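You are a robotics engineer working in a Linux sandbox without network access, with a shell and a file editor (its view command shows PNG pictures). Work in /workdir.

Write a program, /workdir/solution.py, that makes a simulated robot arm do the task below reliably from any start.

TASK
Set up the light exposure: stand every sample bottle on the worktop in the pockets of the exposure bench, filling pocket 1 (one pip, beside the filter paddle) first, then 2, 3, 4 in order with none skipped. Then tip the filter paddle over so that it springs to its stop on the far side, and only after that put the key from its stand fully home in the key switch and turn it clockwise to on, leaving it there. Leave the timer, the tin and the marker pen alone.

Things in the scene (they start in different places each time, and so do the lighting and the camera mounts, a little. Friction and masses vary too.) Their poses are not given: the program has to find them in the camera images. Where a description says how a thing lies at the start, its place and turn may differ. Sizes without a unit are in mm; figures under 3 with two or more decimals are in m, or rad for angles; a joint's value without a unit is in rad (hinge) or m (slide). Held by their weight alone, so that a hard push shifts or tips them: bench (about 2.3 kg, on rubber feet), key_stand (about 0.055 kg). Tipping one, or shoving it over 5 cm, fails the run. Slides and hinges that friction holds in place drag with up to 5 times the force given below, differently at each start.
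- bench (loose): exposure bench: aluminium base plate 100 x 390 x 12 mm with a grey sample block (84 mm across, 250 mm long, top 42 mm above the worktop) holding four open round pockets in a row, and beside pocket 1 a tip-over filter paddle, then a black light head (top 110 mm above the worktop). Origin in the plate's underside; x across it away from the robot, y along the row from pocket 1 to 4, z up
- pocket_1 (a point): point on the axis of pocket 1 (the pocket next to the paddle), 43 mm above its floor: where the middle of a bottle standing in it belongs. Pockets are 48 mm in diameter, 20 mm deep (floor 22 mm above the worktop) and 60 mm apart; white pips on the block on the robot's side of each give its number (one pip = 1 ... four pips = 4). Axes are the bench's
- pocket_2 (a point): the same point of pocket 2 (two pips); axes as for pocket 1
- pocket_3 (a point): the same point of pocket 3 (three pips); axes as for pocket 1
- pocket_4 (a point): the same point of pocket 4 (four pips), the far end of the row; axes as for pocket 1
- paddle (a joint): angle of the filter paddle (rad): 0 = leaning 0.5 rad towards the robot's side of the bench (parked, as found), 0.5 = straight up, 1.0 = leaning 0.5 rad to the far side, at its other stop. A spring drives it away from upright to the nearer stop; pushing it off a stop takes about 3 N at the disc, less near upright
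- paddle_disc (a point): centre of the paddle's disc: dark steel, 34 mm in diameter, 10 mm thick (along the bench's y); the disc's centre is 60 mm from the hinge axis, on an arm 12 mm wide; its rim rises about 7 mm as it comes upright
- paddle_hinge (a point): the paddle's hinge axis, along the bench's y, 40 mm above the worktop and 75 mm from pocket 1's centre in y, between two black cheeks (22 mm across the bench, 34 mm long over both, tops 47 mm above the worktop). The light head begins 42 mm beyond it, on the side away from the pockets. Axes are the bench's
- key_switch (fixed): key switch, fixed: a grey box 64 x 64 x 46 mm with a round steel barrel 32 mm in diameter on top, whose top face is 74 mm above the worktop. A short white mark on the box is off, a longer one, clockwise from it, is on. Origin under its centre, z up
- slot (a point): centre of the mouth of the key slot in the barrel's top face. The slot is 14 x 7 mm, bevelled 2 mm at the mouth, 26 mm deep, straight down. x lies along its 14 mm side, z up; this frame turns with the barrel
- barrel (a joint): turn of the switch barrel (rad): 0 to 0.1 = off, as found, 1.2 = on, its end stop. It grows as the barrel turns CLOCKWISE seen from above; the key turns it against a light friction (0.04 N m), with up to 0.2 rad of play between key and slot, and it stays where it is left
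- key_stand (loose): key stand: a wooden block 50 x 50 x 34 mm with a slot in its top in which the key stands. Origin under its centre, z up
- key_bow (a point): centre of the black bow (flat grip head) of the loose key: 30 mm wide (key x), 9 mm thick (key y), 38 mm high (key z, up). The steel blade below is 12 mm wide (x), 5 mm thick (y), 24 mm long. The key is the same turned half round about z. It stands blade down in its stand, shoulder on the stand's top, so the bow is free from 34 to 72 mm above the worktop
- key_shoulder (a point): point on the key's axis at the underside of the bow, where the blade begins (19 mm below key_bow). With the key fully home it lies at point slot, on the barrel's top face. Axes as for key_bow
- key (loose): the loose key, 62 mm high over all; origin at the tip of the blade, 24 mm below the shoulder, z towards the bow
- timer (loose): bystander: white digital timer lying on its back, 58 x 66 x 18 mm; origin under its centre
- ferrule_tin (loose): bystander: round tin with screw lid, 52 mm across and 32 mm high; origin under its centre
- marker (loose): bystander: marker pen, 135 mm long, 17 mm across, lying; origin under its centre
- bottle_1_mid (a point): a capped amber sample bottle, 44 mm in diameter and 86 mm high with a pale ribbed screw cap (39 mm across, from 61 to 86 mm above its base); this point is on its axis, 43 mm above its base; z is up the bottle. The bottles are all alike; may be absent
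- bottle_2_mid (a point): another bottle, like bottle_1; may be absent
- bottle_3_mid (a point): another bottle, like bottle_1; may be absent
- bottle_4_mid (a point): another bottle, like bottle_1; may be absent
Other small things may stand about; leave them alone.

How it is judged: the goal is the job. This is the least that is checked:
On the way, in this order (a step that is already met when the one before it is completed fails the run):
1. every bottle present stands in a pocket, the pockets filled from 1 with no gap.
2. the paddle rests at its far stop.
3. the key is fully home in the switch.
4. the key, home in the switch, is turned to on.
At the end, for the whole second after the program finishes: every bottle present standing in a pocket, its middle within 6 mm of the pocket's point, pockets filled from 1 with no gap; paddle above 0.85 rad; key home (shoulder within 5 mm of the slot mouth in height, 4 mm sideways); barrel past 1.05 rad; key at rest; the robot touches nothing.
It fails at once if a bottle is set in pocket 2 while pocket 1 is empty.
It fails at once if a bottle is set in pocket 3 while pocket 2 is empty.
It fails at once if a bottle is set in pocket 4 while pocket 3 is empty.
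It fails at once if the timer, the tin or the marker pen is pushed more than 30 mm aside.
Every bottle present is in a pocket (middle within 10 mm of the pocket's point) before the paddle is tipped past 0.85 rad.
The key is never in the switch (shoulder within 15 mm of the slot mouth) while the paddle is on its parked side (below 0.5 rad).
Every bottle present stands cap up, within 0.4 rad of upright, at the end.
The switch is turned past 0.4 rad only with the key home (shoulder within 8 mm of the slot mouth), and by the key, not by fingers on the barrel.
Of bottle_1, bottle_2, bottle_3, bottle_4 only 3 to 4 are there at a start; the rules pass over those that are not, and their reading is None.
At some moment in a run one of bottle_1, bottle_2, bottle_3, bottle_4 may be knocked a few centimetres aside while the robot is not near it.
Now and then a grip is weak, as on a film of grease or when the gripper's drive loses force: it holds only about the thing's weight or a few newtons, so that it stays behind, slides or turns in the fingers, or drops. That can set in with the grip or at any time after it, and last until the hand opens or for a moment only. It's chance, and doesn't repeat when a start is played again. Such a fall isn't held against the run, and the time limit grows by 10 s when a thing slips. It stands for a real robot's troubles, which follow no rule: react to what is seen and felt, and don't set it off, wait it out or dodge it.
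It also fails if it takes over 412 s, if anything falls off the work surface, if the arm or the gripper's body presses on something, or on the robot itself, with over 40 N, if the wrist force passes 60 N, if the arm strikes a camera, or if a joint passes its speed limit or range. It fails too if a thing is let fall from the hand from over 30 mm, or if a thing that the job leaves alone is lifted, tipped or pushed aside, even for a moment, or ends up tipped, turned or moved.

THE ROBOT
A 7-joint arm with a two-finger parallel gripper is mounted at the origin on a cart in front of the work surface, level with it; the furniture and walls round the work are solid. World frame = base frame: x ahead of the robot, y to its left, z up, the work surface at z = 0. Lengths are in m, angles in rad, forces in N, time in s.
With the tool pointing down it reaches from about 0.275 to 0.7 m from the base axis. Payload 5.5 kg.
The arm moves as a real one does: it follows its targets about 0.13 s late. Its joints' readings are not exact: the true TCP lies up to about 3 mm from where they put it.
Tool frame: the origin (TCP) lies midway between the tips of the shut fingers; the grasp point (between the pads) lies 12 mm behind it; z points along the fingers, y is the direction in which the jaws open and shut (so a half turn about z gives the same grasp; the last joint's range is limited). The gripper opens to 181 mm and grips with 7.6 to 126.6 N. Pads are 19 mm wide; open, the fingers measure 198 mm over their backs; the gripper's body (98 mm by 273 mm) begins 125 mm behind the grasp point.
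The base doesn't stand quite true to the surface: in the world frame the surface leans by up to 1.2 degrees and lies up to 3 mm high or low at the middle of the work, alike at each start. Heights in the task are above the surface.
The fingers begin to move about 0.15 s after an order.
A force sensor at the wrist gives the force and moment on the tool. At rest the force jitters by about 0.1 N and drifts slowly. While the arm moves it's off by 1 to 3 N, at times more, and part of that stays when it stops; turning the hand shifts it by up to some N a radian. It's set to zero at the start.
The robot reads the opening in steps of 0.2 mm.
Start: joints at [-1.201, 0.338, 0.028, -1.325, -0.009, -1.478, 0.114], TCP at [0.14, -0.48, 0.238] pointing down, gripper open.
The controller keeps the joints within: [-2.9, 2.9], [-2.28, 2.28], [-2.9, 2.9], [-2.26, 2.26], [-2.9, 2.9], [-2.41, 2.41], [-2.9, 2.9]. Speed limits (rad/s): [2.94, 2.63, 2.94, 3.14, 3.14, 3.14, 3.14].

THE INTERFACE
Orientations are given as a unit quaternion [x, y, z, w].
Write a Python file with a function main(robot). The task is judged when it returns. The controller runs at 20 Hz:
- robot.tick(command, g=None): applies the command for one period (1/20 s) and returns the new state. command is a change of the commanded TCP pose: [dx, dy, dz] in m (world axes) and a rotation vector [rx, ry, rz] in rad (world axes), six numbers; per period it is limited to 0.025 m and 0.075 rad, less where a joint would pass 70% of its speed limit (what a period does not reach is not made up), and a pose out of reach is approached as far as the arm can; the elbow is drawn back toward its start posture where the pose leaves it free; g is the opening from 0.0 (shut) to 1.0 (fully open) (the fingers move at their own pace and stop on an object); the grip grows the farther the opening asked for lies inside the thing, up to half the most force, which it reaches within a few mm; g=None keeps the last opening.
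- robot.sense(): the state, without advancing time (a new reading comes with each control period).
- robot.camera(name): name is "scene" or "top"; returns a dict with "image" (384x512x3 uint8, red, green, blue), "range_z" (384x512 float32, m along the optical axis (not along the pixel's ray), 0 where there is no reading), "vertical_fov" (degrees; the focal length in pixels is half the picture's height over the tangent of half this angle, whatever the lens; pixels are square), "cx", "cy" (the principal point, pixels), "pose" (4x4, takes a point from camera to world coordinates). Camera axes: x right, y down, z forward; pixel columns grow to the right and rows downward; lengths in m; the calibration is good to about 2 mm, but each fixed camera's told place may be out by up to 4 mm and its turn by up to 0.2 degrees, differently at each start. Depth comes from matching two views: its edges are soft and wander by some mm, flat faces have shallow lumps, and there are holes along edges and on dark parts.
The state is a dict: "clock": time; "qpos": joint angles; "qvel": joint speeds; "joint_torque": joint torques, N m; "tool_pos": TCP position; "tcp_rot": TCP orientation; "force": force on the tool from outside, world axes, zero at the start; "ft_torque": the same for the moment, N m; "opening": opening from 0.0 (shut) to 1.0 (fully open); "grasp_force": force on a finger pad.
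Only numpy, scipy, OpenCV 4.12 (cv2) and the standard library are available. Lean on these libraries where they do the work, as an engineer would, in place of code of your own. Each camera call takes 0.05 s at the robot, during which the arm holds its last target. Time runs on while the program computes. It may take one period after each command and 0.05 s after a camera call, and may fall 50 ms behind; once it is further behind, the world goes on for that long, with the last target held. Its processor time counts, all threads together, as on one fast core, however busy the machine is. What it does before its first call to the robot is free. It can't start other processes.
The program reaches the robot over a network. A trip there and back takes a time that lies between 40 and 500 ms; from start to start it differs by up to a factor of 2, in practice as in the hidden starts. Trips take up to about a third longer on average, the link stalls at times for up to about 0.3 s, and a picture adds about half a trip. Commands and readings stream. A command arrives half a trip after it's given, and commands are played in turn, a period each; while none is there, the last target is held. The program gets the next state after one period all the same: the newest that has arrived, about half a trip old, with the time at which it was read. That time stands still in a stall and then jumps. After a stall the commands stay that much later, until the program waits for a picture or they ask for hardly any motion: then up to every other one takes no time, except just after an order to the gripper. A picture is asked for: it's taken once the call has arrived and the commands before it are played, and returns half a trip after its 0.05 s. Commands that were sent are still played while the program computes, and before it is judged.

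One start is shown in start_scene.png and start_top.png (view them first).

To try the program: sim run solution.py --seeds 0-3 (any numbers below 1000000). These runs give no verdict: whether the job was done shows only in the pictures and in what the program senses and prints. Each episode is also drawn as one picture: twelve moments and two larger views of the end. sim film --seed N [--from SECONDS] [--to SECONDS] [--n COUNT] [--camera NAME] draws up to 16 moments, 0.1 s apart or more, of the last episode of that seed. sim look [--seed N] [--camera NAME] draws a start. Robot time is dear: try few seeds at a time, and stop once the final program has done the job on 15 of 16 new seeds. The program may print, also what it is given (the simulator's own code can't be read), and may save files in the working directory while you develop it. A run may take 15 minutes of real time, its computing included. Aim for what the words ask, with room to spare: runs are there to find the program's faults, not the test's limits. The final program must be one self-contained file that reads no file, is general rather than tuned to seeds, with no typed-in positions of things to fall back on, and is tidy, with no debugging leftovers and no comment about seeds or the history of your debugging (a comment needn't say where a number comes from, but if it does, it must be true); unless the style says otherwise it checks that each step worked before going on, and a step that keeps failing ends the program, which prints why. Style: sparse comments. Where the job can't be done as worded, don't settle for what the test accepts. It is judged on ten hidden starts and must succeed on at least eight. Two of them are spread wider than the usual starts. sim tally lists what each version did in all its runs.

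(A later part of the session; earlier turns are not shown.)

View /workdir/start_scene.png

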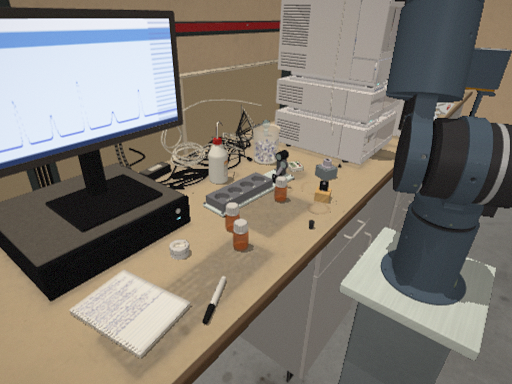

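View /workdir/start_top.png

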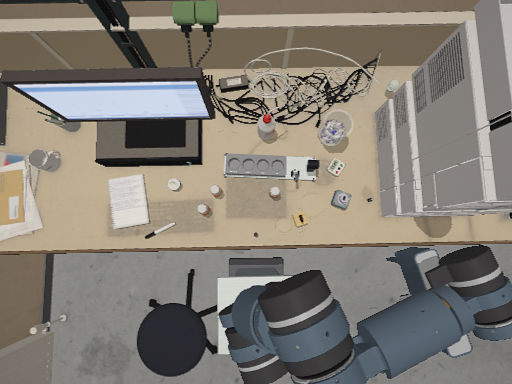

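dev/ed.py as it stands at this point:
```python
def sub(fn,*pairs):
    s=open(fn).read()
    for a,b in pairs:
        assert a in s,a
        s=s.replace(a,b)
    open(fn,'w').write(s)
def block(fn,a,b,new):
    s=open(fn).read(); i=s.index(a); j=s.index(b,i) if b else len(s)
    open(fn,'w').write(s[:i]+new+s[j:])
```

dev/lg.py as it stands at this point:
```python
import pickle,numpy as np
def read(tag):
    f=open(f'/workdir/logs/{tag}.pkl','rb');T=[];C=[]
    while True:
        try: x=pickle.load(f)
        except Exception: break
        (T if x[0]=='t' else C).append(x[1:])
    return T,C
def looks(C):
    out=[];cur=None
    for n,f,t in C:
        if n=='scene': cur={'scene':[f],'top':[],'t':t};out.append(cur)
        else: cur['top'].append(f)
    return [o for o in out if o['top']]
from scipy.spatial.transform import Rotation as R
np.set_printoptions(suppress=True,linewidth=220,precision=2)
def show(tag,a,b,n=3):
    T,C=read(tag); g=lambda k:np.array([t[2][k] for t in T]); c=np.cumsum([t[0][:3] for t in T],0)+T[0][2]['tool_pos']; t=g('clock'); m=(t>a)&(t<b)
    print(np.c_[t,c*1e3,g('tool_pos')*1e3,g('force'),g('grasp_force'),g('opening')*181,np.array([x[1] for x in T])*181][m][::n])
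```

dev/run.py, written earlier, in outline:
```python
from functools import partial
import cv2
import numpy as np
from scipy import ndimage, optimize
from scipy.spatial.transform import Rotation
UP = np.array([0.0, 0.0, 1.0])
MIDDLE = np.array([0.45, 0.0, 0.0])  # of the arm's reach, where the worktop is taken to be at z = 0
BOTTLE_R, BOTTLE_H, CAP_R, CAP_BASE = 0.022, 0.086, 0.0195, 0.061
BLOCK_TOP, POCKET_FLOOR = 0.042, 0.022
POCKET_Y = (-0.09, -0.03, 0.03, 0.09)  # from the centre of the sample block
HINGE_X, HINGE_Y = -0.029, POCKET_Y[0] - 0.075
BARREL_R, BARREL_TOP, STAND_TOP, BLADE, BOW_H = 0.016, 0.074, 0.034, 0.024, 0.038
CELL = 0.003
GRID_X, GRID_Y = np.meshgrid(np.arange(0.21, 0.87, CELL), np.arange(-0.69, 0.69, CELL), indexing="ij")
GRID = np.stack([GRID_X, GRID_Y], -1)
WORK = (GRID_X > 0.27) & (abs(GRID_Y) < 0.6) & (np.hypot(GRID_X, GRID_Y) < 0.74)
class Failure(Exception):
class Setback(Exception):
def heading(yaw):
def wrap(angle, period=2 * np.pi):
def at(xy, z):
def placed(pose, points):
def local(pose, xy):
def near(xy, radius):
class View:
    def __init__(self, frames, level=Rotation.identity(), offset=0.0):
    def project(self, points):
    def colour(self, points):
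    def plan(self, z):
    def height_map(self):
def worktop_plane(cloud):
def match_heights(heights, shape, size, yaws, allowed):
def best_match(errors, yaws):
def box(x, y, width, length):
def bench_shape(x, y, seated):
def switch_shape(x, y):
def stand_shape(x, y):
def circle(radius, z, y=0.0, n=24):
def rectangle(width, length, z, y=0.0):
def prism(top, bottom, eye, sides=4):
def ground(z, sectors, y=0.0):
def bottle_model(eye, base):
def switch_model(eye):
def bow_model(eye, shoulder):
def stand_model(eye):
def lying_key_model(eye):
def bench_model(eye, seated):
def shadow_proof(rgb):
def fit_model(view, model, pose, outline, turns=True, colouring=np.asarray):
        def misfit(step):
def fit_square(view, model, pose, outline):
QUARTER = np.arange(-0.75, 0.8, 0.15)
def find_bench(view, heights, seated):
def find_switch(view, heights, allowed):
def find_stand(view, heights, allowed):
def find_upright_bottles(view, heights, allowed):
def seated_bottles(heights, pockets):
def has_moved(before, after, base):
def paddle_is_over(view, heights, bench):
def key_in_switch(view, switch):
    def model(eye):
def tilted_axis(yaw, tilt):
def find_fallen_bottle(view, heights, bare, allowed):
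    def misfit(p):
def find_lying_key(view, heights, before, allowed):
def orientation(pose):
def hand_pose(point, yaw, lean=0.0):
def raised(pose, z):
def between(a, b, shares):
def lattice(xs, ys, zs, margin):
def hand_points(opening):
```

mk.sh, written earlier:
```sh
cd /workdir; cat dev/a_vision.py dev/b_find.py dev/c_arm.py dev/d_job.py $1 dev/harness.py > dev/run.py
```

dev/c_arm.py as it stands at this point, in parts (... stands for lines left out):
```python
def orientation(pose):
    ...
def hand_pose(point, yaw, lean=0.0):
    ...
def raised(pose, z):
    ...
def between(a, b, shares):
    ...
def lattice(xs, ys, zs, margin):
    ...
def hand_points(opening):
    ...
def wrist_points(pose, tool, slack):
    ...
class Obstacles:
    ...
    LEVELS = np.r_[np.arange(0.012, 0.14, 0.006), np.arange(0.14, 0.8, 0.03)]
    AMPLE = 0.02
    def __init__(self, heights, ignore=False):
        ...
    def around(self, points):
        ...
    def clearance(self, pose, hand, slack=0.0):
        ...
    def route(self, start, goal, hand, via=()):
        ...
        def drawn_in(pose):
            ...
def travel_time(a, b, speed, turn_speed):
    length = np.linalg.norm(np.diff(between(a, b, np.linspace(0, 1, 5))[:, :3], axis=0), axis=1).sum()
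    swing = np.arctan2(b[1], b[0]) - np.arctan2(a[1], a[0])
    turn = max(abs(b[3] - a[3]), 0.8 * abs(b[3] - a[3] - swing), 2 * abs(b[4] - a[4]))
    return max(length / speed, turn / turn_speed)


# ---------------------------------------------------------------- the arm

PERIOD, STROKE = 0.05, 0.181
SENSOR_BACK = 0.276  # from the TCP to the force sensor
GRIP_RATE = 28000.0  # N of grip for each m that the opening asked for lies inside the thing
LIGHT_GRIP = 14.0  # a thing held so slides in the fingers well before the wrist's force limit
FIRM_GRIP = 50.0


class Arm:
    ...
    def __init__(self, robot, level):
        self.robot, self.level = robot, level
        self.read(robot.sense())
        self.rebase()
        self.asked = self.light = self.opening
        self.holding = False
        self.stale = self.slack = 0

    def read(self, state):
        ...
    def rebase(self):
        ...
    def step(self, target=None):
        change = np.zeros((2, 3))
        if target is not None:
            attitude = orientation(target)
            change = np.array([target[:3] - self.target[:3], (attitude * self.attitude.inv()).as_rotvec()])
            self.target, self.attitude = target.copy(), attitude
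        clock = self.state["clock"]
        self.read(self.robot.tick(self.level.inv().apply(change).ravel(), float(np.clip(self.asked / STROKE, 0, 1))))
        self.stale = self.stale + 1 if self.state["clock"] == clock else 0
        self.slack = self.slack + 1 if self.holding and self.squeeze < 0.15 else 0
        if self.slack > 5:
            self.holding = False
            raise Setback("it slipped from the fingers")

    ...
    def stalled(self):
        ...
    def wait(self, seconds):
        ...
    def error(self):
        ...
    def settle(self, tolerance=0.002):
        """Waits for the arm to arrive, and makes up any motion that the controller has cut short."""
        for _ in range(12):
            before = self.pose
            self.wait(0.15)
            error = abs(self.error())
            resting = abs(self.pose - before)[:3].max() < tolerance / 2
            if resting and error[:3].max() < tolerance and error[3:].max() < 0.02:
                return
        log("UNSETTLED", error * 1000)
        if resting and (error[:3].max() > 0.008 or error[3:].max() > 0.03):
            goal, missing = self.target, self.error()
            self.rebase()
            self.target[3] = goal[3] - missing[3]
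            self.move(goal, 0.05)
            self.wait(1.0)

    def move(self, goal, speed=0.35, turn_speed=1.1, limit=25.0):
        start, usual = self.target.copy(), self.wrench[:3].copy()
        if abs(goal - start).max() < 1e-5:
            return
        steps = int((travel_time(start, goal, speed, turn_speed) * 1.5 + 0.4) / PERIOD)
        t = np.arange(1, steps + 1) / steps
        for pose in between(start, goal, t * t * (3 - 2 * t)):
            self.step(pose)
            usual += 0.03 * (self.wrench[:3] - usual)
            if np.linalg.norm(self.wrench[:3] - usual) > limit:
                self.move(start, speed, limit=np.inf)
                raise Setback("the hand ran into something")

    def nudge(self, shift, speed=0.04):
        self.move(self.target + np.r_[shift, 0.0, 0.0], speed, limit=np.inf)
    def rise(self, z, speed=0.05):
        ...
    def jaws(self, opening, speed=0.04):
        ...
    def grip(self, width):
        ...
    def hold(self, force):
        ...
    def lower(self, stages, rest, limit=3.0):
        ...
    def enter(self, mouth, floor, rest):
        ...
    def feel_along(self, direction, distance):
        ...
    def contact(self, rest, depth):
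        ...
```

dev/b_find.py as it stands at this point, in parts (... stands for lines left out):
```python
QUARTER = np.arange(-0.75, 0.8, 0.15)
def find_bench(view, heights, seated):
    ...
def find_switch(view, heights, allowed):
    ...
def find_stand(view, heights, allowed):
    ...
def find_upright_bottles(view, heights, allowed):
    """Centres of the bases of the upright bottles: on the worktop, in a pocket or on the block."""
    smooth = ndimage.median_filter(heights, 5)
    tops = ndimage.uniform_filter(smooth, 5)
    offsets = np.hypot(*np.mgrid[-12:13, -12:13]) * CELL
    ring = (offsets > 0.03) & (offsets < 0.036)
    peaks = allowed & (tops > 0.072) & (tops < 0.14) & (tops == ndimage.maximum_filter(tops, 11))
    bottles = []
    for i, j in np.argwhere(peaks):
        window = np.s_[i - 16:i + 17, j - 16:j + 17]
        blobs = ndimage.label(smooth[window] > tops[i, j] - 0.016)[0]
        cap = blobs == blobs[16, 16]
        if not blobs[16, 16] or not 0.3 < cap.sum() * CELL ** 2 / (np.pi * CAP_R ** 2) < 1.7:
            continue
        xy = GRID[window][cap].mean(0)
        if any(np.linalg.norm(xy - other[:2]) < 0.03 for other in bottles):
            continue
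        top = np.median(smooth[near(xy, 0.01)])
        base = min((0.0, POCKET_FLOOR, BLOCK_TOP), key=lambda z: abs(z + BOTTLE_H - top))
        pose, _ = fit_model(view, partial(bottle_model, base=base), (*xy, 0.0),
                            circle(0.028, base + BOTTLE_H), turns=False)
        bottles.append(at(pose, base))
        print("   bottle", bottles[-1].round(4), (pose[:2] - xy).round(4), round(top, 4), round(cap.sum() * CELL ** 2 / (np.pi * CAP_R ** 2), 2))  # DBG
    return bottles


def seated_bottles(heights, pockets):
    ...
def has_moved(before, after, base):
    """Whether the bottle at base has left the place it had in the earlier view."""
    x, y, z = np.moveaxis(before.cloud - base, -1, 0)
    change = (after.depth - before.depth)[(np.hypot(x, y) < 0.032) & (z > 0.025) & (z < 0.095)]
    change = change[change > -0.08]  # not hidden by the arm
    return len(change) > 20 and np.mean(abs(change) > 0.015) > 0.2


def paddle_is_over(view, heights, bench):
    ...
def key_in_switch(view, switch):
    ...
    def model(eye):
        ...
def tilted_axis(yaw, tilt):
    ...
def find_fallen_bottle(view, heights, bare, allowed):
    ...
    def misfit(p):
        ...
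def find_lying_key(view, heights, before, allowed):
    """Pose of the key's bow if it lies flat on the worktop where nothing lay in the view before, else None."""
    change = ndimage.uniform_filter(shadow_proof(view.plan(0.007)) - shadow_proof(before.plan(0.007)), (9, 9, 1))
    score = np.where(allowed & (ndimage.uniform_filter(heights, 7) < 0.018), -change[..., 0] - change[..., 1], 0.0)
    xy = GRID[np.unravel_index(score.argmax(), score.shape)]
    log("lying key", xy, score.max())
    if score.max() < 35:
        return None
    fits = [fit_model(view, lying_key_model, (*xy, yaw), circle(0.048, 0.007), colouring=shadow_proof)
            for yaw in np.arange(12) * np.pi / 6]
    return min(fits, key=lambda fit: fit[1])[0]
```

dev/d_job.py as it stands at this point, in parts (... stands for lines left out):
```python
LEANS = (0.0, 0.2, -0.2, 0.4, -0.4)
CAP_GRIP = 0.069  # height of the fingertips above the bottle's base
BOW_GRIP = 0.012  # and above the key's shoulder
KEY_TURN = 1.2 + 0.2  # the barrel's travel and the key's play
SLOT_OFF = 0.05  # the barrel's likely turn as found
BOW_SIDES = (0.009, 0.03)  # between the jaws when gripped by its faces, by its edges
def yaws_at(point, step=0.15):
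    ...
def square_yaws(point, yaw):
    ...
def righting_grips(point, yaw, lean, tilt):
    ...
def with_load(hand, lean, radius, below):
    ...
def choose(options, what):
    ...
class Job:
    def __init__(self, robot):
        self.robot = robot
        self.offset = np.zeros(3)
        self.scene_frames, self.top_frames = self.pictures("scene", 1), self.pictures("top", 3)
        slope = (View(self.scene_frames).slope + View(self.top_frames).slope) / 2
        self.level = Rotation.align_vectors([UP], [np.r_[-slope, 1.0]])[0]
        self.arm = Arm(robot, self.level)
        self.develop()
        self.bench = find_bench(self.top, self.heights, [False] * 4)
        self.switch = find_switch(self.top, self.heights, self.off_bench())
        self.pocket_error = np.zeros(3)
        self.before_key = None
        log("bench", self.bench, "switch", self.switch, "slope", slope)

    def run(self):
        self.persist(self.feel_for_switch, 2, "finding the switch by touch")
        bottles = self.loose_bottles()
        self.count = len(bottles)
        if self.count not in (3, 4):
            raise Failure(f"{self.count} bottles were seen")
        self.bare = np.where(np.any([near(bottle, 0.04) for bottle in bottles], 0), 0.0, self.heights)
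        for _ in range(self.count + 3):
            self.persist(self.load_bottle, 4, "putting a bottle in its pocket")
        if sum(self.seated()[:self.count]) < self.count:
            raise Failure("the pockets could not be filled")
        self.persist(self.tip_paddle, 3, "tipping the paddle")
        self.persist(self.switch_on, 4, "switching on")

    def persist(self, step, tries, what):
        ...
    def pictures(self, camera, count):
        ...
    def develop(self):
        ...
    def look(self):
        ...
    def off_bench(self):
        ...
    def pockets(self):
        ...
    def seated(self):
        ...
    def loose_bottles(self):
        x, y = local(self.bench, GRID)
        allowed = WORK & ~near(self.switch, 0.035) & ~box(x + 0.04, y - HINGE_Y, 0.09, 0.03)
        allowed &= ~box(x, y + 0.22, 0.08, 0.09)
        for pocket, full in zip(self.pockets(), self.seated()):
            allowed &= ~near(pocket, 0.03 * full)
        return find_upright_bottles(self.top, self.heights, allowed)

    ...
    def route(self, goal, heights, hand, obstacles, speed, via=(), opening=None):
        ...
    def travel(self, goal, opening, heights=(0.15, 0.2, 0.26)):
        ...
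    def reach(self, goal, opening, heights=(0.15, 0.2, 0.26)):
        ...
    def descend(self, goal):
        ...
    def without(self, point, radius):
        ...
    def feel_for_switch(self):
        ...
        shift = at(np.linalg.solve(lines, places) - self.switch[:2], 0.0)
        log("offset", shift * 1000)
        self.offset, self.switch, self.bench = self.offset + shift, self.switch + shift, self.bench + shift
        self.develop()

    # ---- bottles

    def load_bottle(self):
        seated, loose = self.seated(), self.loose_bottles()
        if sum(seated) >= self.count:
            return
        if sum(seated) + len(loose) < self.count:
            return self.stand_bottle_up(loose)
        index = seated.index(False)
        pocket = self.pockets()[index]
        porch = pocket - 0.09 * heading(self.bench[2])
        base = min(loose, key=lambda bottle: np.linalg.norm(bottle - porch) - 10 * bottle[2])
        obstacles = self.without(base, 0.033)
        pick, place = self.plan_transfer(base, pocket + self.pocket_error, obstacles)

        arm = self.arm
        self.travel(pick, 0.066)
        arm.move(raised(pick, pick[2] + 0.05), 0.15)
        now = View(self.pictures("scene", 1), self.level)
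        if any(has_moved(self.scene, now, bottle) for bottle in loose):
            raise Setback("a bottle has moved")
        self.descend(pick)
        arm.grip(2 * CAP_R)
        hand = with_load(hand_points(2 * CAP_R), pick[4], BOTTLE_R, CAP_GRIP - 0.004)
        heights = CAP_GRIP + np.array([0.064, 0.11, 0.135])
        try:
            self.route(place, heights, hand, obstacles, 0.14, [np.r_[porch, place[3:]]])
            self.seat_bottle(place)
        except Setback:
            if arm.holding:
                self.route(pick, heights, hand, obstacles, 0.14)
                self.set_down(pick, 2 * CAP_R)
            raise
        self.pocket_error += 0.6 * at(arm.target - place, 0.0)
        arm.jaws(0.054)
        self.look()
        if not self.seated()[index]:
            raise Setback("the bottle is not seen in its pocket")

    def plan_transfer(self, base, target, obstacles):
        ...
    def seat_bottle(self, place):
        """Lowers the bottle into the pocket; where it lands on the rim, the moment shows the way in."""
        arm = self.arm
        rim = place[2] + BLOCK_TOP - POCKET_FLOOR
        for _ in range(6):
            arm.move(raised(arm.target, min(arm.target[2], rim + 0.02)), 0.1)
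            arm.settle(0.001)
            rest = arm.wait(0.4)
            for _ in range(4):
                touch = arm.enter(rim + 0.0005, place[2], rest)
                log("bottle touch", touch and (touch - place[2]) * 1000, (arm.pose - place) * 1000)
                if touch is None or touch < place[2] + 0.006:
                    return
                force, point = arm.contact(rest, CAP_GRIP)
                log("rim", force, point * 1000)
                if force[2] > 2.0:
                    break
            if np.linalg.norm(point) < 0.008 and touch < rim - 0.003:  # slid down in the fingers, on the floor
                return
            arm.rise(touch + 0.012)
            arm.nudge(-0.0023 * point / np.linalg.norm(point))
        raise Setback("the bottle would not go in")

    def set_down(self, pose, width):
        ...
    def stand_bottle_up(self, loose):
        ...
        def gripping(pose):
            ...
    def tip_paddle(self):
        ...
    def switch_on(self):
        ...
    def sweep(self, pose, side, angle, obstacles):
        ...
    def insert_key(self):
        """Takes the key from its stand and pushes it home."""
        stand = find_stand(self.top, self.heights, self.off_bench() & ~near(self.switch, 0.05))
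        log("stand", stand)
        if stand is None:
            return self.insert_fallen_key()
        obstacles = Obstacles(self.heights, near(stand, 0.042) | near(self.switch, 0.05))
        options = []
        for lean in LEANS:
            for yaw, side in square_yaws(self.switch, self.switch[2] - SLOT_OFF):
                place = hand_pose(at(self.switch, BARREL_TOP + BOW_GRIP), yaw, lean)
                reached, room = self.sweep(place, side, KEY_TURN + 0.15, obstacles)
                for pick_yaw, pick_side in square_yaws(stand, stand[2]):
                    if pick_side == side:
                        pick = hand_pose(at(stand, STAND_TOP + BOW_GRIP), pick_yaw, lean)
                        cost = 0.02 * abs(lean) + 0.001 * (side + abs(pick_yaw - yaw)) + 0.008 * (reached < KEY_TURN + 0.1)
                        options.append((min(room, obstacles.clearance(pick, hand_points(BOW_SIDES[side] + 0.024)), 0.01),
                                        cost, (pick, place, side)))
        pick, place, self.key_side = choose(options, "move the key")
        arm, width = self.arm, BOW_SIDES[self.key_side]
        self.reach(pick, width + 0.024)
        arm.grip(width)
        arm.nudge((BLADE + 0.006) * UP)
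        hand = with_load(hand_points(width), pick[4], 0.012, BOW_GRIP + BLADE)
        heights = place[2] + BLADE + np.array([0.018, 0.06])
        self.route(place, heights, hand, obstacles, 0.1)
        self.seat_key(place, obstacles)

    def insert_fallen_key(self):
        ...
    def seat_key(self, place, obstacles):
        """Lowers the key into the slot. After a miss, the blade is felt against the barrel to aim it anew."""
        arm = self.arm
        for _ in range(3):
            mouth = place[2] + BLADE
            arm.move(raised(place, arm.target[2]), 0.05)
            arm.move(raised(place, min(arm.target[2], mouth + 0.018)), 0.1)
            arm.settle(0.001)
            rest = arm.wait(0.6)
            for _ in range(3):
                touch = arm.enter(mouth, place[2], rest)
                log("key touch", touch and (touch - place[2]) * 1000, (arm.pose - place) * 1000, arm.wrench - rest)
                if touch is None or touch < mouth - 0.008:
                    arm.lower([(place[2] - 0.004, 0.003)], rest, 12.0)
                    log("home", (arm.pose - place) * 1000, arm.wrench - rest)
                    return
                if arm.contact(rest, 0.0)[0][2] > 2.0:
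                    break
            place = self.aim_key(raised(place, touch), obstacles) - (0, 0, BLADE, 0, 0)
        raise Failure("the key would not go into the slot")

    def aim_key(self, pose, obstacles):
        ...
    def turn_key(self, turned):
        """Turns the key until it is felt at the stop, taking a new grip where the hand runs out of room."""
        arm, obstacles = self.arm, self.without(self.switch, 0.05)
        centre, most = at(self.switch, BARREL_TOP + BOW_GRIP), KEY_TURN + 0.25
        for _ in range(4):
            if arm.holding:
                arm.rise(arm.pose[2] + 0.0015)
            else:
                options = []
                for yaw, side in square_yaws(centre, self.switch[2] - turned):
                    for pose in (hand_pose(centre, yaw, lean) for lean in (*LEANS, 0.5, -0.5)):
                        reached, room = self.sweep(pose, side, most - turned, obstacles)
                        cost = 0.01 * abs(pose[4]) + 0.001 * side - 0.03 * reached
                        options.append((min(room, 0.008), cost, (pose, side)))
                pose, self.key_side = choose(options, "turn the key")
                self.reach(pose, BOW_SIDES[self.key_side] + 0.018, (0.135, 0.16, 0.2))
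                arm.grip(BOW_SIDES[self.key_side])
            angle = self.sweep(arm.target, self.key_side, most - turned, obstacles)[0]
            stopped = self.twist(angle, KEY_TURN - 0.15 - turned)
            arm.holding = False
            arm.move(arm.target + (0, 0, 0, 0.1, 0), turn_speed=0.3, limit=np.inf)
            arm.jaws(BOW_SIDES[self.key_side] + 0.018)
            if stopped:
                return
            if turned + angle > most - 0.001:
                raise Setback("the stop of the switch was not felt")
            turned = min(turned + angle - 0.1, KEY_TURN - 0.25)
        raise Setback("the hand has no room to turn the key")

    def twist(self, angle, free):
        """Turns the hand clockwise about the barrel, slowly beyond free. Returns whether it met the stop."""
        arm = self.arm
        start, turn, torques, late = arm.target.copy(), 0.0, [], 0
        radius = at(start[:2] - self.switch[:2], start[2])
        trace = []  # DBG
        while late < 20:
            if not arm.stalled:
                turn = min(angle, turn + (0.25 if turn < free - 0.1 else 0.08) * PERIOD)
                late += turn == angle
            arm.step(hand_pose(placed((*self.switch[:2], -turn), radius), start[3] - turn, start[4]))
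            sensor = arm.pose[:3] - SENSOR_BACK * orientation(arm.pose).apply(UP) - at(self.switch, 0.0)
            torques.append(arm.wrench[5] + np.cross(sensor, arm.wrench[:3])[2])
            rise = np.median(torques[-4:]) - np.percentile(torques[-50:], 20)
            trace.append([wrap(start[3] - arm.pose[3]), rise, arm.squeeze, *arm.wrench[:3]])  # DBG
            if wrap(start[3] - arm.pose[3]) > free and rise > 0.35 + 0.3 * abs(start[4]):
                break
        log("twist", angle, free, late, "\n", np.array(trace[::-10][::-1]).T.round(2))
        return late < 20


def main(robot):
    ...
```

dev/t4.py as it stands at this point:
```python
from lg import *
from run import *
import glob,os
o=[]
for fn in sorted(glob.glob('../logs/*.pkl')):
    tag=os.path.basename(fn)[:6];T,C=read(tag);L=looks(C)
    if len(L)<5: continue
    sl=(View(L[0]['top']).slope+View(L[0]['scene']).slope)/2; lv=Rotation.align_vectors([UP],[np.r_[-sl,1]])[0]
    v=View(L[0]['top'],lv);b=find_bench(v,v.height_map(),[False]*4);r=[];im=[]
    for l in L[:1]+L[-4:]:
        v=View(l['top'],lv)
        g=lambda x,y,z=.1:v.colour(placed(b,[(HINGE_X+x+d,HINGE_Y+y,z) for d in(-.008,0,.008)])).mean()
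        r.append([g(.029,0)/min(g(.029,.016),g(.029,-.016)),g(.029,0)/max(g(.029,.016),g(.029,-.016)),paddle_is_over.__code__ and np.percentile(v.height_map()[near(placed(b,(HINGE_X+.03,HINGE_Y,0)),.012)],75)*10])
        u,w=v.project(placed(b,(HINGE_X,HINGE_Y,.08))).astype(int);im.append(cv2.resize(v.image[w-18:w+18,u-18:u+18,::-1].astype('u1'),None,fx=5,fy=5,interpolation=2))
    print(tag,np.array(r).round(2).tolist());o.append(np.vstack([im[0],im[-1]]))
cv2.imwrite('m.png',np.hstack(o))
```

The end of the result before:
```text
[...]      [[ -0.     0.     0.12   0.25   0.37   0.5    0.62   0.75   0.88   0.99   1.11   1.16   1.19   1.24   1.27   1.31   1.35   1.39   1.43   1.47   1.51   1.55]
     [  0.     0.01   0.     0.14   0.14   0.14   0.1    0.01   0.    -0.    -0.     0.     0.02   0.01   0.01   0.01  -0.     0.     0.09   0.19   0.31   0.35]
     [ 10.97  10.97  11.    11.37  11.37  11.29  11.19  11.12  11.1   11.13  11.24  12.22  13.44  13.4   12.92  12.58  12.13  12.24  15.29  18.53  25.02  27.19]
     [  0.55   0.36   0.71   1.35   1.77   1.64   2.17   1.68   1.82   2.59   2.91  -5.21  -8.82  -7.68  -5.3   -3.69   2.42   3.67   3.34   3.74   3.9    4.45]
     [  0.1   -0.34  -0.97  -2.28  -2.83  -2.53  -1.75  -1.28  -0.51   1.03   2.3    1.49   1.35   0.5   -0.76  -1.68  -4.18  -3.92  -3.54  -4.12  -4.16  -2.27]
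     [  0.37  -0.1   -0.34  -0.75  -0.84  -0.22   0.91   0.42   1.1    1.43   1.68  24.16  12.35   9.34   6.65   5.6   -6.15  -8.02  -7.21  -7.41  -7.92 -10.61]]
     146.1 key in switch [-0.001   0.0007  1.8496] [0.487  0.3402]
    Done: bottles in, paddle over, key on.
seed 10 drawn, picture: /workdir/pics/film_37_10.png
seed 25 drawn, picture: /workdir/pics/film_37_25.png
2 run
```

```bash
cd /workdir; python3 - <<'E'
import sys; sys.path.insert(0,'dev')
from ed import *
sub('dev/c_arm.py',("2 * abs(b[4] - a[4]))","3.5 * abs(b[4] - a[4]))"),
("        self.holding = False\n        self.stale =","        self.holding = self.hurried = False\n        self.stale ="),
("        self.slack = self.slack + 1","        self.hurried |= abs(self.state[\"qvel\"]).max() > 1.7\n        self.slack = self.slack + 1"),
("        for _ in range(12):\n            before","        self.hurried = False\n        for _ in range(12):\n            before"),
("""                raise Setback("the hand ran into something")
""","""                raise Setback("the hand ran into something")
        if self.hurried:
            self.settle()
"""),
("        self.trace = []  # DBG\n","") if 0 else ("PERIOD, STROKE","PERIOD, STROKE"))
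sub('dev/b_find.py',("change = (after.depth - before.depth)[(np.hypot(x, y) < 0.032) & (z > 0.025) & (z < 0.095)]\n    change = change[change > -0.08]  # not hidden by the arm\n",
"unhidden = after.cloud[..., 2] < base[2] + 0.095\n    change = (after.depth - before.depth)[(np.hypot(x, y) < 0.032) & (z > 0.025) & (z < 0.095) & unhidden]\n"),
("""    change = ndimage.uniform_filter(shadow_proof(view.plan(0.007)) - shadow_proof(before.plan(0.007)), (9, 9, 1))
    score = np.where(allowed & (ndimage.uniform_filter(heights, 7) < 0.018), -change[..., 0] - change[..., 1], 0.0)
""","""    darker = (shadow_proof(before.plan(0.007)) - shadow_proof(view.plan(0.007)))[..., :2].sum(-1)
    score = ndimage.uniform_filter(darker, 9) - ndimage.uniform_filter(darker, 29)
    score[~allowed | (ndimage.uniform_filter(heights, 7) > 0.018)] = 0.0
"""),
("""        top = np.median(smooth[near(xy, 0.01)])
""","""        top = np.median(smooth[near(xy, 0.01)])
        if view.colour(circle(0.006, top) + at(xy, 0.0)).mean() < 0.6 * np.median(view.colour(circle(0.04, top) + at(xy, 0.0))):
            continue
"""))
sub('dev/d_job.py',("""        bottles = self.loose_bottles()
        self.count = len(bottles)
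        if self.count not in (3, 4):
            raise Failure(f"{self.count} bottles were seen")
        self.bare = np.where(np.any([near(bottle, 0.04) for bottle in bottles], 0), 0.0, self.heights)
""","""        self.persist(self.count_bottles, 3, "counting the bottles")
"""),
("""        for _ in range(self.count + 3):
            self.persist(self.load_bottle, 4, "putting a bottle in its pocket")
        if sum(self.seated()[:self.count]) < self.count:
            raise Failure("the pockets could not be filled")
""","""        for _ in range(8):
            if self.persist(self.load_bottle, 5, "putting a bottle in its pocket"):
                break
        else:
            raise Failure("the pockets could not be filled")
"""),
("""    def load_bottle(self):
        seated, loose = self.seated(), self.loose_bottles()
        if sum(seated) >= self.count:
            return
        if sum(seated) + len(loose) < self.count:
            return self.stand_bottle_up(loose)
""","""    def count_bottles(self):
        bottles = self.loose_bottles()
        self.count = len(bottles)
        if self.count not in (3, 4):
            raise Setback(f"{self.count} bottles were seen")
        self.bare = np.where(np.any([near(bottle, 0.04) for bottle in bottles], 0), 0.0, self.heights)

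    def load_bottle(self):
        \"\"\"Deals with the next bottle. Returns whether all were in their pockets already.\"\"\"
        seated, loose = self.seated(), self.loose_bottles()
        self.count = max(self.count, min(sum(seated) + len(loose), 4))
        if all(seated[:self.count]):
            return True
        if sum(seated) + len(loose) < self.count:
            self.stand_bottle_up(loose)
        elif loose:
            self.transfer_bottle(seated.index(False), loose)
        else:
            raise Setback("a pocket has been skipped")
        return False

    def transfer_bottle(self, index, loose):
"""),("        index = seated.index(False)\n",""),
("""        if any(has_moved(self.scene, now, bottle) for bottle in loose):
            raise Setback("a bottle has moved")
""","""        if self.alarms < 3 and any(has_moved(self.scene, now, bottle) for bottle in loose):
            self.alarms += 1
            raise Setback("a bottle has moved")
        self.alarms = 0
"""),
("        self.before_key = None\n","        self.count = self.alarms = self.key_side = 0\n        self.bare = self.before_key = None\n"),
("        allowed &= ~box(x, y + 0.22, 0.08, 0.09)\n","        allowed &= ~box(x, y + 0.22, 0.08, 0.09) & ((x < 0.05) | (self.count > 0) & box(x, y, 0.2, 0.3))\n"),
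("if np.linalg.norm(point) < 0.008 and touch < rim - 0.003:  # slid down in the fingers, on the floor","if touch < rim - 0.005:  # it has slid down in the fingers and stands on the floor"),
("""                    log("home", (arm.pose - place) * 1000, arm.wrench - rest)
""","""                    log("home", (arm.pose - place) * 1000, arm.wrench - rest)
                    if arm.pose[2] > place[2] + 0.004:  # stuck, or low in the fingers: let it drop home
                        arm.jaws(BOW_SIDES[self.key_side] + 0.018)
"""),
("KEY_TURN + 0.25\n","KEY_TURN + 0.32\n"),("rise > 0.35 + 0.3","rise > 0.3 + 0.3"),
("(0.25 if turn < free - 0.1 else 0.08) * PERIOD","np.clip(min(0.08 + 2 * turn, free - turn), 0.08, 0.25) * PERIOD"),
("            return self.insert_fallen_key()\n","            self.insert_fallen_key()\n            return\n"))
E
cat > dev/final.py <<'E'
import re
s=''.join(open(f'/workdir/dev/{n}.py').read() for n in('a_vision','b_find','c_arm','d_job'))
s=''.join(l for l in s.splitlines(True) if not re.match(r'\s*log\(',l) and '# DBG' not in l)
open('/workdir/solution.py','w').write(s)
E
python3 dev/final.py; sh dev/mk.sh; cd dev; cat > t6.py <<'E'
from lg import *
import run as M
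from run import *
import glob,os,io,contextlib
for fn in sorted(glob.glob('../logs/*.pkl')):
    tag=os.path.basename(fn)[:6]
    if tag=='ffa6d1': continue
    T,C=read(tag);L=looks(C);out=[]
    M.log=lambda *a:out.append(a)
    V=[View(l['top']) for l in L]
    for a,b in zip(V[1:],V[2:]): find_lying_key(b,b.height_map(),a,WORK)
    print(tag,[int(o[2]) for o in out])
E
python3 t6.py; awk 'length>120' ../solution.py; wc -l ../solution.py
```

```bash
cd /workdir; sed -n '/^# -* finding things/,$p' solution.py | head -420
```

```text
2208d7 [23]
310d2d [13, 17, 10, 11]
322147 [7, 12, 12, 30, 0, 0, 0, 0, 0]
568a7d [10, 13, 8, 12, 9]
68a019 [55, 16]
9624ba [19, 30, 24, 15, 17]
a74b63 [11, 12, 24, 15, 11]
b503c7 [25, 101, 7, 6, 18, 13, 5, 72]
b9e98a [46, 14]
da0cc0 [22, 20, 24, 24, 17]
dafe7e [6, 4, 22, 18, 7, 14]
fa0747 [12, 12, 4, 10]
        if view.colour(circle(0.006, top) + at(xy, 0.0)).mean() < 0.6 * np.median(view.colour(circle(0.04, top) + at(xy, 0.0))):
    columns = np.dstack([GRID[window], np.zeros(blob[window].shape)])[:, :, None] + np.outer(np.arange(0, 0.14, 0.002), UP)
    fits = [optimize.least_squares(misfit, (*GRID[i, j], peak - drop, yaw, tilt), x_scale=(1, 1, 1, 30, 30), max_nfev=10)
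            for tilt, drop, yaws in ((np.pi / 2, BOTTLE_R, (0, 1, 2)), (0.6, 0.042, (0, 1.6, 3.1, 4.7))) for yaw in yaws]
        arc = np.array([BOTTLE_R * (np.cos(a) * np.cross(side, axis) + np.sin(a) * side) for a in np.linspace(-1, 1, 9)])
    return centre + np.array([(0.01, 0), (0.05, 0), (0.09, 0), (0.12, 0), (0.06, -0.08), (0.06, -0.16)]) @ (axis, forearm)
        """Lowers a held thing into a hole: gripped firmly and slowly at the mouth, so that a miss leaves it straight."""
                             0.02 * abs(share - 0.5) + 0.002 * abs(place[3] - pick[3]), (pick, place)) for place in places]
        way = placed(self.bench, [(HINGE_X + x, HINGE_Y, z) for x, z in ((-0.068, 0.064), (-0.042, 0.09), (-0.012, 0.091))])
                        cost = 0.02 * abs(lean) + 0.001 * (side + abs(pick_yaw - yaw)) + 0.008 * (reached < KEY_TURN + 0.1)
                        options.append((min(room, obstacles.clearance(pick, hand_points(BOW_SIDES[side] + 0.024)), 0.01),
1261 ../solution.py
```

```text
# ---------------------------------------------------------------- finding things

QUARTER = np.arange(-0.75, 0.8, 0.15)


def find_bench(view, heights, seated):
    pose, error = best_match(*match_heights(heights, partial(bench_shape, seated=seated), 0.26,
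                                            np.arange(-1.3, 1.31, 0.08), WORK))
    if error > 0.022:
        raise Failure("the bench was not found")
    return fit_model(view, partial(bench_model, seated=seated), pose, rectangle(0.104, 0.275, BLOCK_TOP))[0]


def find_switch(view, heights, allowed):
    pose, error = best_match(*match_heights(heights, switch_shape, 0.065, QUARTER, allowed))
    if error > 0.018:
        raise Failure("the key switch was not found")
    return fit_square(view, switch_model, pose, rectangle(0.08, 0.08, 0.046))


def find_stand(view, heights, allowed):
    """Pose of the stand with the key in it, or None."""
    grey = [view.plan(z).mean(-1) for z in (0.06, STAND_TOP)]
    bow = ndimage.uniform_filter(grey[0], 3) < 0.65 * ndimage.uniform_filter(grey[1], 15)
    allowed = allowed & ndimage.binary_dilation(bow, iterations=2)
    pose, error = best_match(*match_heights(heights, stand_shape, 0.055, QUARTER, allowed))
    if error > 0.015:
        return None
    return fit_square(view, stand_model, pose, rectangle(0.064, 0.064, STAND_TOP))


def find_upright_bottles(view, heights, allowed):
    """Centres of the bases of the upright bottles: on the worktop, in a pocket or on the block."""
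    smooth = ndimage.median_filter(heights, 5)
    tops = ndimage.uniform_filter(smooth, 5)
    offsets = np.hypot(*np.mgrid[-12:13, -12:13]) * CELL
    ring = (offsets > 0.03) & (offsets < 0.036)
    peaks = allowed & (tops > 0.072) & (tops < 0.14) & (tops == ndimage.maximum_filter(tops, 11))
    bottles = []
    for i, j in np.argwhere(peaks):
        window = np.s_[i - 16:i + 17, j - 16:j + 17]
        blobs = ndimage.label(smooth[window] > tops[i, j] - 0.016)[0]
        cap = blobs == blobs[16, 16]
        if not blobs[16, 16] or not 0.3 < cap.sum() * CELL ** 2 / (np.pi * CAP_R ** 2) < 1.7:
            continue
        xy = GRID[window][cap].mean(0)
        if any(np.linalg.norm(xy - other[:2]) < 0.03 for other in bottles):
            continue
        top = np.median(smooth[near(xy, 0.01)])
        if view.colour(circle(0.006, top) + at(xy, 0.0)).mean() < 0.6 * np.median(view.colour(circle(0.04, top) + at(xy, 0.0))):
            continue
        base = min((0.0, POCKET_FLOOR, BLOCK_TOP), key=lambda z: abs(z + BOTTLE_H - top))
        pose, _ = fit_model(view, partial(bottle_model, base=base), (*xy, 0.0),
                            circle(0.028, base + BOTTLE_H), turns=False)
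        bottles.append(at(pose, base))
    return bottles


def seated_bottles(heights, pockets):
    tops = [np.median(heights[near(pocket, 0.012)]) for pocket in pockets]
    return [abs(top - POCKET_FLOOR - BOTTLE_H + 0.002) < 0.009 for top in tops]


def has_moved(before, after, base):
    """Whether the bottle at base has left the place it had in the earlier view."""
    x, y, z = np.moveaxis(before.cloud - base, -1, 0)
    unhidden = after.cloud[..., 2] < base[2] + 0.095
    change = (after.depth - before.depth)[(np.hypot(x, y) < 0.032) & (z > 0.025) & (z < 0.095) & unhidden]
    return len(change) > 20 and np.mean(abs(change) > 0.015) > 0.2


def paddle_is_over(view, heights, bench):
    """The disc shows at the far stop by its height, or as a dark strip over the bright plate."""
    parked, over = (np.percentile(heights[near(placed(bench, (HINGE_X + x, HINGE_Y, 0.0)), 0.012)], 75)
                    for x in (-0.03, 0.03))
    left, disc, right = (view.colour(placed(bench, [(HINGE_X + x, HINGE_Y + y, 0.1) for x in (0.021, 0.037)])).mean()
                         for y in (0.016, 0.0, -0.016))
    return parked < 0.05 and (over > 0.06 or disc < 0.7 * min(left, right))


def key_in_switch(view, switch):
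    """Yaw of the key if it is seen in the switch, else None."""
    top = BARREL_TOP + BOW_H

    def model(eye):
        return ground(BARREL_TOP, 6) + bow_model(eye, BARREL_TOP)

    outline = circle(0.024, top - 0.015)
    pose, _ = min((fit_model(view, model, (*switch[:2], yaw), outline) for yaw in np.arange(4) * np.pi / 4),
                  key=lambda fit: fit[1])
    ends = view.colour(placed(pose, [(x, 0.0, top - 0.015) for x in (-0.011, 0.011)])).mean(-1)
    lid = np.median(view.colour(placed(switch, circle(0.026, 0.046))))
    if np.linalg.norm(pose[:2] - switch[:2]) < 0.006 and ends.max() < 0.72 * lid:
        return pose[2]
    return None


def tilted_axis(yaw, tilt):
    return np.sin(tilt) * heading(yaw) + np.cos(tilt) * UP


def find_fallen_bottle(view, heights, bare, allowed):
    """Middle, heading (base to cap) and tilt of a bottle that lies or leans on the bare heights, or None."""
    new = ndimage.binary_opening(allowed & (ndimage.uniform_filter(heights - bare, 3) > 0.018), iterations=3)
    blobs = ndimage.label(new)[0]
    sizes = np.bincount(blobs.ravel()) * CELL ** 2
    sizes[0] = 0.0
    if sizes.max() < 0.0008:
        return None
    blob = blobs == sizes.argmax()
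    i, j = np.rint(ndimage.center_of_mass(blob)).astype(int)
    window = np.s_[max(i - 22, 0):i + 23, max(j - 22, 0):j + 23]
    columns = np.dstack([GRID[window], np.zeros(blob[window].shape)])[:, :, None] + np.outer(np.arange(0, 0.14, 0.002), UP)

    def misfit(p):
        offset, axis = columns - p[:3], tilted_axis(*p[3:])
        along = offset @ axis
        across = np.sqrt(abs(np.einsum("ijkl,ijkl->ijk", offset, offset) - along ** 2))
        solid = np.clip(0.5 - np.maximum(across - BOTTLE_R, abs(along) - BOTTLE_H / 2) / CELL, 0.0, 1.0)
        top = np.maximum.accumulate(solid[..., ::-1], -1).sum(-1) * 0.002
        return (ndimage.gaussian_filter(np.maximum(top, bare[window]), 1.0) - heights[window])[allowed[window]]

    peak = np.percentile(heights[blob], 90)
    fits = [optimize.least_squares(misfit, (*GRID[i, j], peak - drop, yaw, tilt), x_scale=(1, 1, 1, 30, 30), max_nfev=10)
            for tilt, drop, yaws in ((np.pi / 2, BOTTLE_R, (0, 1, 2)), (0.6, 0.042, (0, 1.6, 3.1, 4.7))) for yaw in yaws]
    fit = min(fits, key=lambda result: result.cost).x
    middle, axis = fit[:3], tilted_axis(*fit[3:])
    axis = axis if axis[2] > 0 else -axis
    if axis[2] < 0.25 and middle[2] < BOTTLE_R + 0.005:
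        middle, axis = at(middle, BOTTLE_R), heading(np.arctan2(axis[1], axis[0]))
    if axis[2] < 0.6:
        side = np.cross(axis, UP) / np.linalg.norm(axis[:2])
        arc = np.array([BOTTLE_R * (np.cos(a) * np.cross(side, axis) + np.sin(a) * side) for a in np.linspace(-1, 1, 9)])
        amber = [shadow_proof(view.colour(middle + s * axis + arc))[:, 1].mean() for s in (0.029, -0.029)]
        axis = axis if amber[0] < amber[1] else -axis
    return middle, np.arctan2(axis[1], axis[0]), np.arccos(axis[2])


def find_lying_key(view, heights, before, allowed):
    """Pose of the key's bow if it lies flat on the worktop where nothing lay in the view before, else None."""
    darker = (shadow_proof(before.plan(0.007)) - shadow_proof(view.plan(0.007)))[..., :2].sum(-1)
    score = ndimage.uniform_filter(darker, 9) - ndimage.uniform_filter(darker, 29)
    score[~allowed | (ndimage.uniform_filter(heights, 7) > 0.018)] = 0.0
    xy = GRID[np.unravel_index(score.argmax(), score.shape)]
    if score.max() < 35:
        return None
    fits = [fit_model(view, lying_key_model, (*xy, yaw), circle(0.048, 0.007), colouring=shadow_proof)
            for yaw in np.arange(12) * np.pi / 6]
    return min(fits, key=lambda fit: fit[1])[0]


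# ---------------------------------------------------------------- clearance

# A hand pose is (x, y, z, yaw, lean): the TCP, the heading of the tool's x axis, and how far the hand
# leans towards that heading, turning about the line of the jaws.

def orientation(pose):
    return Rotation.from_euler("ZYX", [pose[3], pose[4], np.pi])


def hand_pose(point, yaw, lean=0.0):
    return np.array([*point, yaw, lean])


def raised(pose, z):
    return np.array([pose[0], pose[1], z, pose[3], pose[4]])


def between(a, b, shares):
    """Poses on the way from a to b, swinging round the robot's base."""
    ends = [np.array([np.hypot(p[0], p[1]), np.arctan2(p[1], p[0]), *p[2:]]) for p in (a, b)]
    way = ends[0] + np.outer(shares, ends[1] - ends[0])
    way[:, :2] = way[:, :1] * np.c_[np.cos(way[:, 1]), np.sin(way[:, 1])]
    return way


def lattice(xs, ys, zs, margin):
    points = np.stack(np.meshgrid(xs, ys, zs), -1).reshape(-1, 3)
    return np.c_[points, np.full(len(points), margin)]


def hand_points(opening):
    """Points on the hand in the tool frame, each with the room that it needs."""
    parts = [lattice(np.linspace(-0.034, 0.034, 4), np.linspace(-0.137, 0.137, 15), (-0.14, -0.2, -0.262), 0.01),
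             lattice([-0.068], (-0.025, 0, 0.025), (-0.135, -0.19), 0.01),
             lattice((-0.03, 0.03), (-0.03, 0.03), (-0.33, -0.4), 0.01)]
    for back, width, thick in ((0.0, 0.0095, 0.009), (0.025, 0.011, 0.012), (0.06, 0.013, 0.016),
                               (0.1, 0.02, 0.025), (0.125, 0.03, 0.045)):
        ys = np.outer((-1, 1), opening / 2 + np.array([0.0, thick]))
        parts.append(lattice((-width, 0, width), ys, [-back], 0.002))
    return np.vstack(parts)


def wrist_points(pose, tool, slack):
    """Points inside the wrist and forearm with the elbow up, or None where the arm cannot take the pose."""
    upper, fore = 0.431, 0.353
    centre = pose[:3] - 0.456 * tool[:, 2]
    line = centre - 0.322 * UP
    span = np.linalg.norm(line)
    if not 0.37 - 0.05 * slack < span < 0.77 or np.hypot(*centre[:2]) < 0.2:
        return None
    pitch = np.arcsin(line[2] / span) - np.arccos((span ** 2 + fore ** 2 - upper ** 2) / (2 * span * fore))
    forearm = np.cos(pitch) * heading(np.arctan2(line[1], line[0])) + np.sin(pitch) * UP
    if not 0.3 - slack < np.arccos(forearm @ tool[:, 2]) < 2.2 + 0.5 * slack:
        return None
    axis = np.cross(forearm, tool[:, 2])
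    axis /= np.linalg.norm(axis)
    last_joint = np.arctan2(-axis @ tool[:, 0], -axis @ tool[:, 1])
    if abs(last_joint) > 2.35 + slack:
        return None
    return centre + np.array([(0.01, 0), (0.05, 0), (0.09, 0), (0.12, 0), (0.06, -0.08), (0.06, -0.16)]) @ (axis, forearm)


class Obstacles:
    """Sideways distance to the nearest thing, level by level."""
    LEVELS = np.r_[np.arange(0.012, 0.14, 0.006), np.arange(0.14, 0.8, 0.03)]
    AMPLE = 0.02

    def __init__(self, heights, ignore=False):
        heights = ndimage.median_filter(heights, 3)
        robot = (GRID_X < 0.27) | ((GRID_X < 0.34) & ((heights > 0.14) | (GRID_Y < -0.42)))
        heights[ignore | robot] = 0.0
        heights[heights > 0.145] += 0.06  # thin tops do not show in the depth picture
        self.room = np.array([cv2.distanceTransform((heights < z).astype(np.uint8), cv2.DIST_L2, 5)
                              for z in self.LEVELS]).clip(0, 1000) * CELL

    def around(self, points):
        i, j = np.clip(np.rint((points[:, :2] - GRID[0, 0]) / CELL).astype(int), 0, np.subtract(GRID_X.shape, 1)).T
        level = (np.searchsorted(self.LEVELS, points[:, 2] - 0.006) - 1).clip(0)
        return np.minimum(self.room[level, i, j] - CELL / 2, np.hypot(points[:, 0], points[:, 1]) - 0.15)

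    def clearance(self, pose, hand, slack=0.0):
        """Room to spare for the hand and wrist, up to AMPLE; negative if there is none."""
        tool = orientation(pose).as_matrix()
        wrist = wrist_points(pose, tool, slack)
        if wrist is None:
            return -1.0
        points = pose[:3] + hand[:, :3] @ tool.T
        above_worktop = min(points[hand[:, 2] < -0.05, 2].min() - 0.01, wrist[:, 2].min() - 0.09)
        return min((self.around(points) - hand[:, 3]).min(), self.around(wrist - 0.05 * UP).min() - 0.07,
                   above_worktop, self.AMPLE)

    def route(self, start, goal, hand, via=()):
        """The roomiest of a few ways from start to goal, and its clearance."""
        def drawn_in(pose):
            return pose * np.r_[[min(1.0, 0.42 / np.hypot(*pose[:2]))] * 2, 1, 1, 0]

        ways = [*([stop, goal] for stop in via), [goal], [drawn_in(start), goal], [drawn_in(goal), goal],
                [drawn_in(start), drawn_in(goal), goal]]
        enough = min(self.clearance(start, hand, 0.2), self.clearance(goal, hand, 0.2), 0.012) - 0.002
        scored = []
        for way in ways:
            poses = np.vstack([between(a, b, np.linspace(0, 1, 3 + int(travel_time(a, b, 0.015, 0.12))))
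                               for a, b in zip([start] + way, way)])
            scored.append((way, min(self.clearance(pose, hand, 0.2) for pose in poses)))
            if scored[-1][1] >= enough:
                break
        return max(scored, key=lambda item: item[1])


def travel_time(a, b, speed, turn_speed):
    length = np.linalg.norm(np.diff(between(a, b, np.linspace(0, 1, 5))[:, :3], axis=0), axis=1).sum()
    swing = np.arctan2(b[1], b[0]) - np.arctan2(a[1], a[0])
    turn = max(abs(b[3] - a[3]), 0.8 * abs(b[3] - a[3] - swing), 3.5 * abs(b[4] - a[4]))
    return max(length / speed, turn / turn_speed)


# ---------------------------------------------------------------- the arm

PERIOD, STROKE = 0.05, 0.181
SENSOR_BACK = 0.276  # from the TCP to the force sensor
GRIP_RATE = 28000.0  # N of grip for each m that the opening asked for lies inside the thing
LIGHT_GRIP = 14.0  # a thing held so slides in the fingers well before the wrist's force limit
FIRM_GRIP = 50.0


class Arm:
    """Streams commands and keeps the target pose. A command shows in the readings up to a second later."""

    def __init__(self, robot, level):
        self.robot, self.level = robot, level
        self.read(robot.sense())
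        self.rebase()
        self.asked = self.light = self.opening
        self.holding = self.hurried = False
        self.stale = self.slack = 0

    def read(self, state):
        self.state = state
        yaw, lean, _ = (self.level * Rotation.from_quat(state["tcp_rot"])).as_euler("ZYX")
        self.pose = hand_pose(self.level.apply(state["tool_pos"] - MIDDLE) + MIDDLE, yaw, lean)
        self.wrench = self.level.apply([state["force"], state["ft_torque"]]).ravel()
        self.opening = state["opening"] * STROKE
        self.squeeze = state["grasp_force"]

    def rebase(self):
        """Takes the pose of the resting arm as its target."""
        self.target = self.pose.copy()
        self.attitude = self.level * Rotation.from_quat(self.state["tcp_rot"])

    def step(self, target=None):
        change = np.zeros((2, 3))
        if target is not None:
            attitude = orientation(target)
            change = np.array([target[:3] - self.target[:3], (attitude * self.attitude.inv()).as_rotvec()])
            self.target, self.attitude = target.copy(), attitude
        clock = self.state["clock"]
        self.read(self.robot.tick(self.level.inv().apply(change).ravel(), float(np.clip(self.asked / STROKE, 0, 1))))
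        self.stale = self.stale + 1 if self.state["clock"] == clock else 0
        self.hurried |= abs(self.state["qvel"]).max() > 1.7
        self.slack = self.slack + 1 if self.holding and self.squeeze < 0.15 else 0
        if self.slack > 5:
            self.holding = False
            raise Setback("it slipped from the fingers")

    @property
    def stalled(self):
        return self.stale > 1

    def wait(self, seconds):
        """Holds still for this long on the robot's clock; returns the mean wrench."""
        end, wrenches = self.state["clock"] + seconds, []
        while self.state["clock"] < end:
            self.step()
            wrenches.append(self.wrench)
        return np.mean(wrenches, 0)

    def error(self):
        error = self.target - self.pose
        error[3] = wrap(error[3])
        return error

    def settle(self, tolerance=0.002):
        """Waits for the arm to arrive, and makes up any motion that the controller has cut short."""
        self.hurried = False
        for _ in range(12):
            before = self.pose
            self.wait(0.15)
            error = abs(self.error())
            resting = abs(self.pose - before)[:3].max() < tolerance / 2
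            if resting and error[:3].max() < tolerance and error[3:].max() < 0.02:
                return
        if resting and (error[:3].max() > 0.008 or error[3:].max() > 0.03):
            goal, missing = self.target, self.error()
            self.rebase()
            self.target[3] = goal[3] - missing[3]
            self.move(goal, 0.05)
            self.wait(1.0)

    def move(self, goal, speed=0.35, turn_speed=1.1, limit=25.0):
        start, usual = self.target.copy(), self.wrench[:3].copy()
        if abs(goal - start).max() < 1e-5:
            return
        steps = int((travel_time(start, goal, speed, turn_speed) * 1.5 + 0.4) / PERIOD)
        t = np.arange(1, steps + 1) / steps
        for pose in between(start, goal, t * t * (3 - 2 * t)):
            self.step(pose)
            usual += 0.03 * (self.wrench[:3] - usual)
            if np.linalg.norm(self.wrench[:3] - usual) > limit:
                self.move(start, speed, limit=np.inf)
                raise Setback("the hand ran into something")
        if self.hurried:
            self.settle()

    def nudge(self, shift, speed=0.04):
        self.move(self.target + np.r_[shift, 0.0, 0.0], speed, limit=np.inf)

    def rise(self, z, speed=0.05):
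        self.move(raised(self.target, z), speed, limit=np.inf)

    def jaws(self, opening, speed=0.04):
        """Opens or shuts the fingers gently and waits for them."""
        self.holding = False
        while self.asked != opening:
            self.asked = np.clip(opening, self.asked - speed * PERIOD, self.asked + speed * PERIOD)
            self.step()
        for _ in range(20):
            self.step()
            if abs(self.opening - opening) < 0.0015:
                break

    def grip(self, width):
        self.jaws(width - 0.001, 0.025)
        self.wait(0.5)
        for _ in range(4):
            if abs(self.squeeze - LIGHT_GRIP) < 4.0:
                break
            self.asked += 0.9 * (self.squeeze - LIGHT_GRIP) / GRIP_RATE
            self.wait(1.0)
        if self.squeeze < 0.5 * LIGHT_GRIP or abs(self.opening - width) > 0.003:
            self.jaws(max(width, self.opening) + 0.016)
            raise Setback("the grip did not take")
        self.holding, self.light = True, self.asked

    def hold(self, force):
        self.asked = self.light - (force - LIGHT_GRIP) / GRIP_RATE

    def lower(self, stages, rest, limit=3.0):
        """Lowers the hand in stages (z, speed) until it is held up. Returns the height of the touch, or None."""
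        heights = [self.target[2]]
        for z, speed in stages:
            heights += list(np.arange(heights[-1], z, -speed * PERIOD)[1:])
        for z in heights + heights[-1:] * 14:
            while True:
                self.step(None if self.stalled else raised(self.target, z))
                if self.wrench[2] - rest[2] > limit:
                    return self.pose[2]
                if self.target[2] == z:
                    break
        return None

    def enter(self, mouth, floor, rest):
        """Lowers a held thing into a hole: gripped firmly and slowly at the mouth, so that a miss leaves it straight."""
        touch = self.lower([(mouth + 0.002, 0.01)], rest)
        if touch is None:
            self.hold(FIRM_GRIP)
            touch = self.lower([(mouth - 0.003, 0.0014)], rest)
        self.hold(LIGHT_GRIP)
        return touch or self.lower([(floor + 0.004, 0.008), (floor - 0.008, 0.003)], rest)
```

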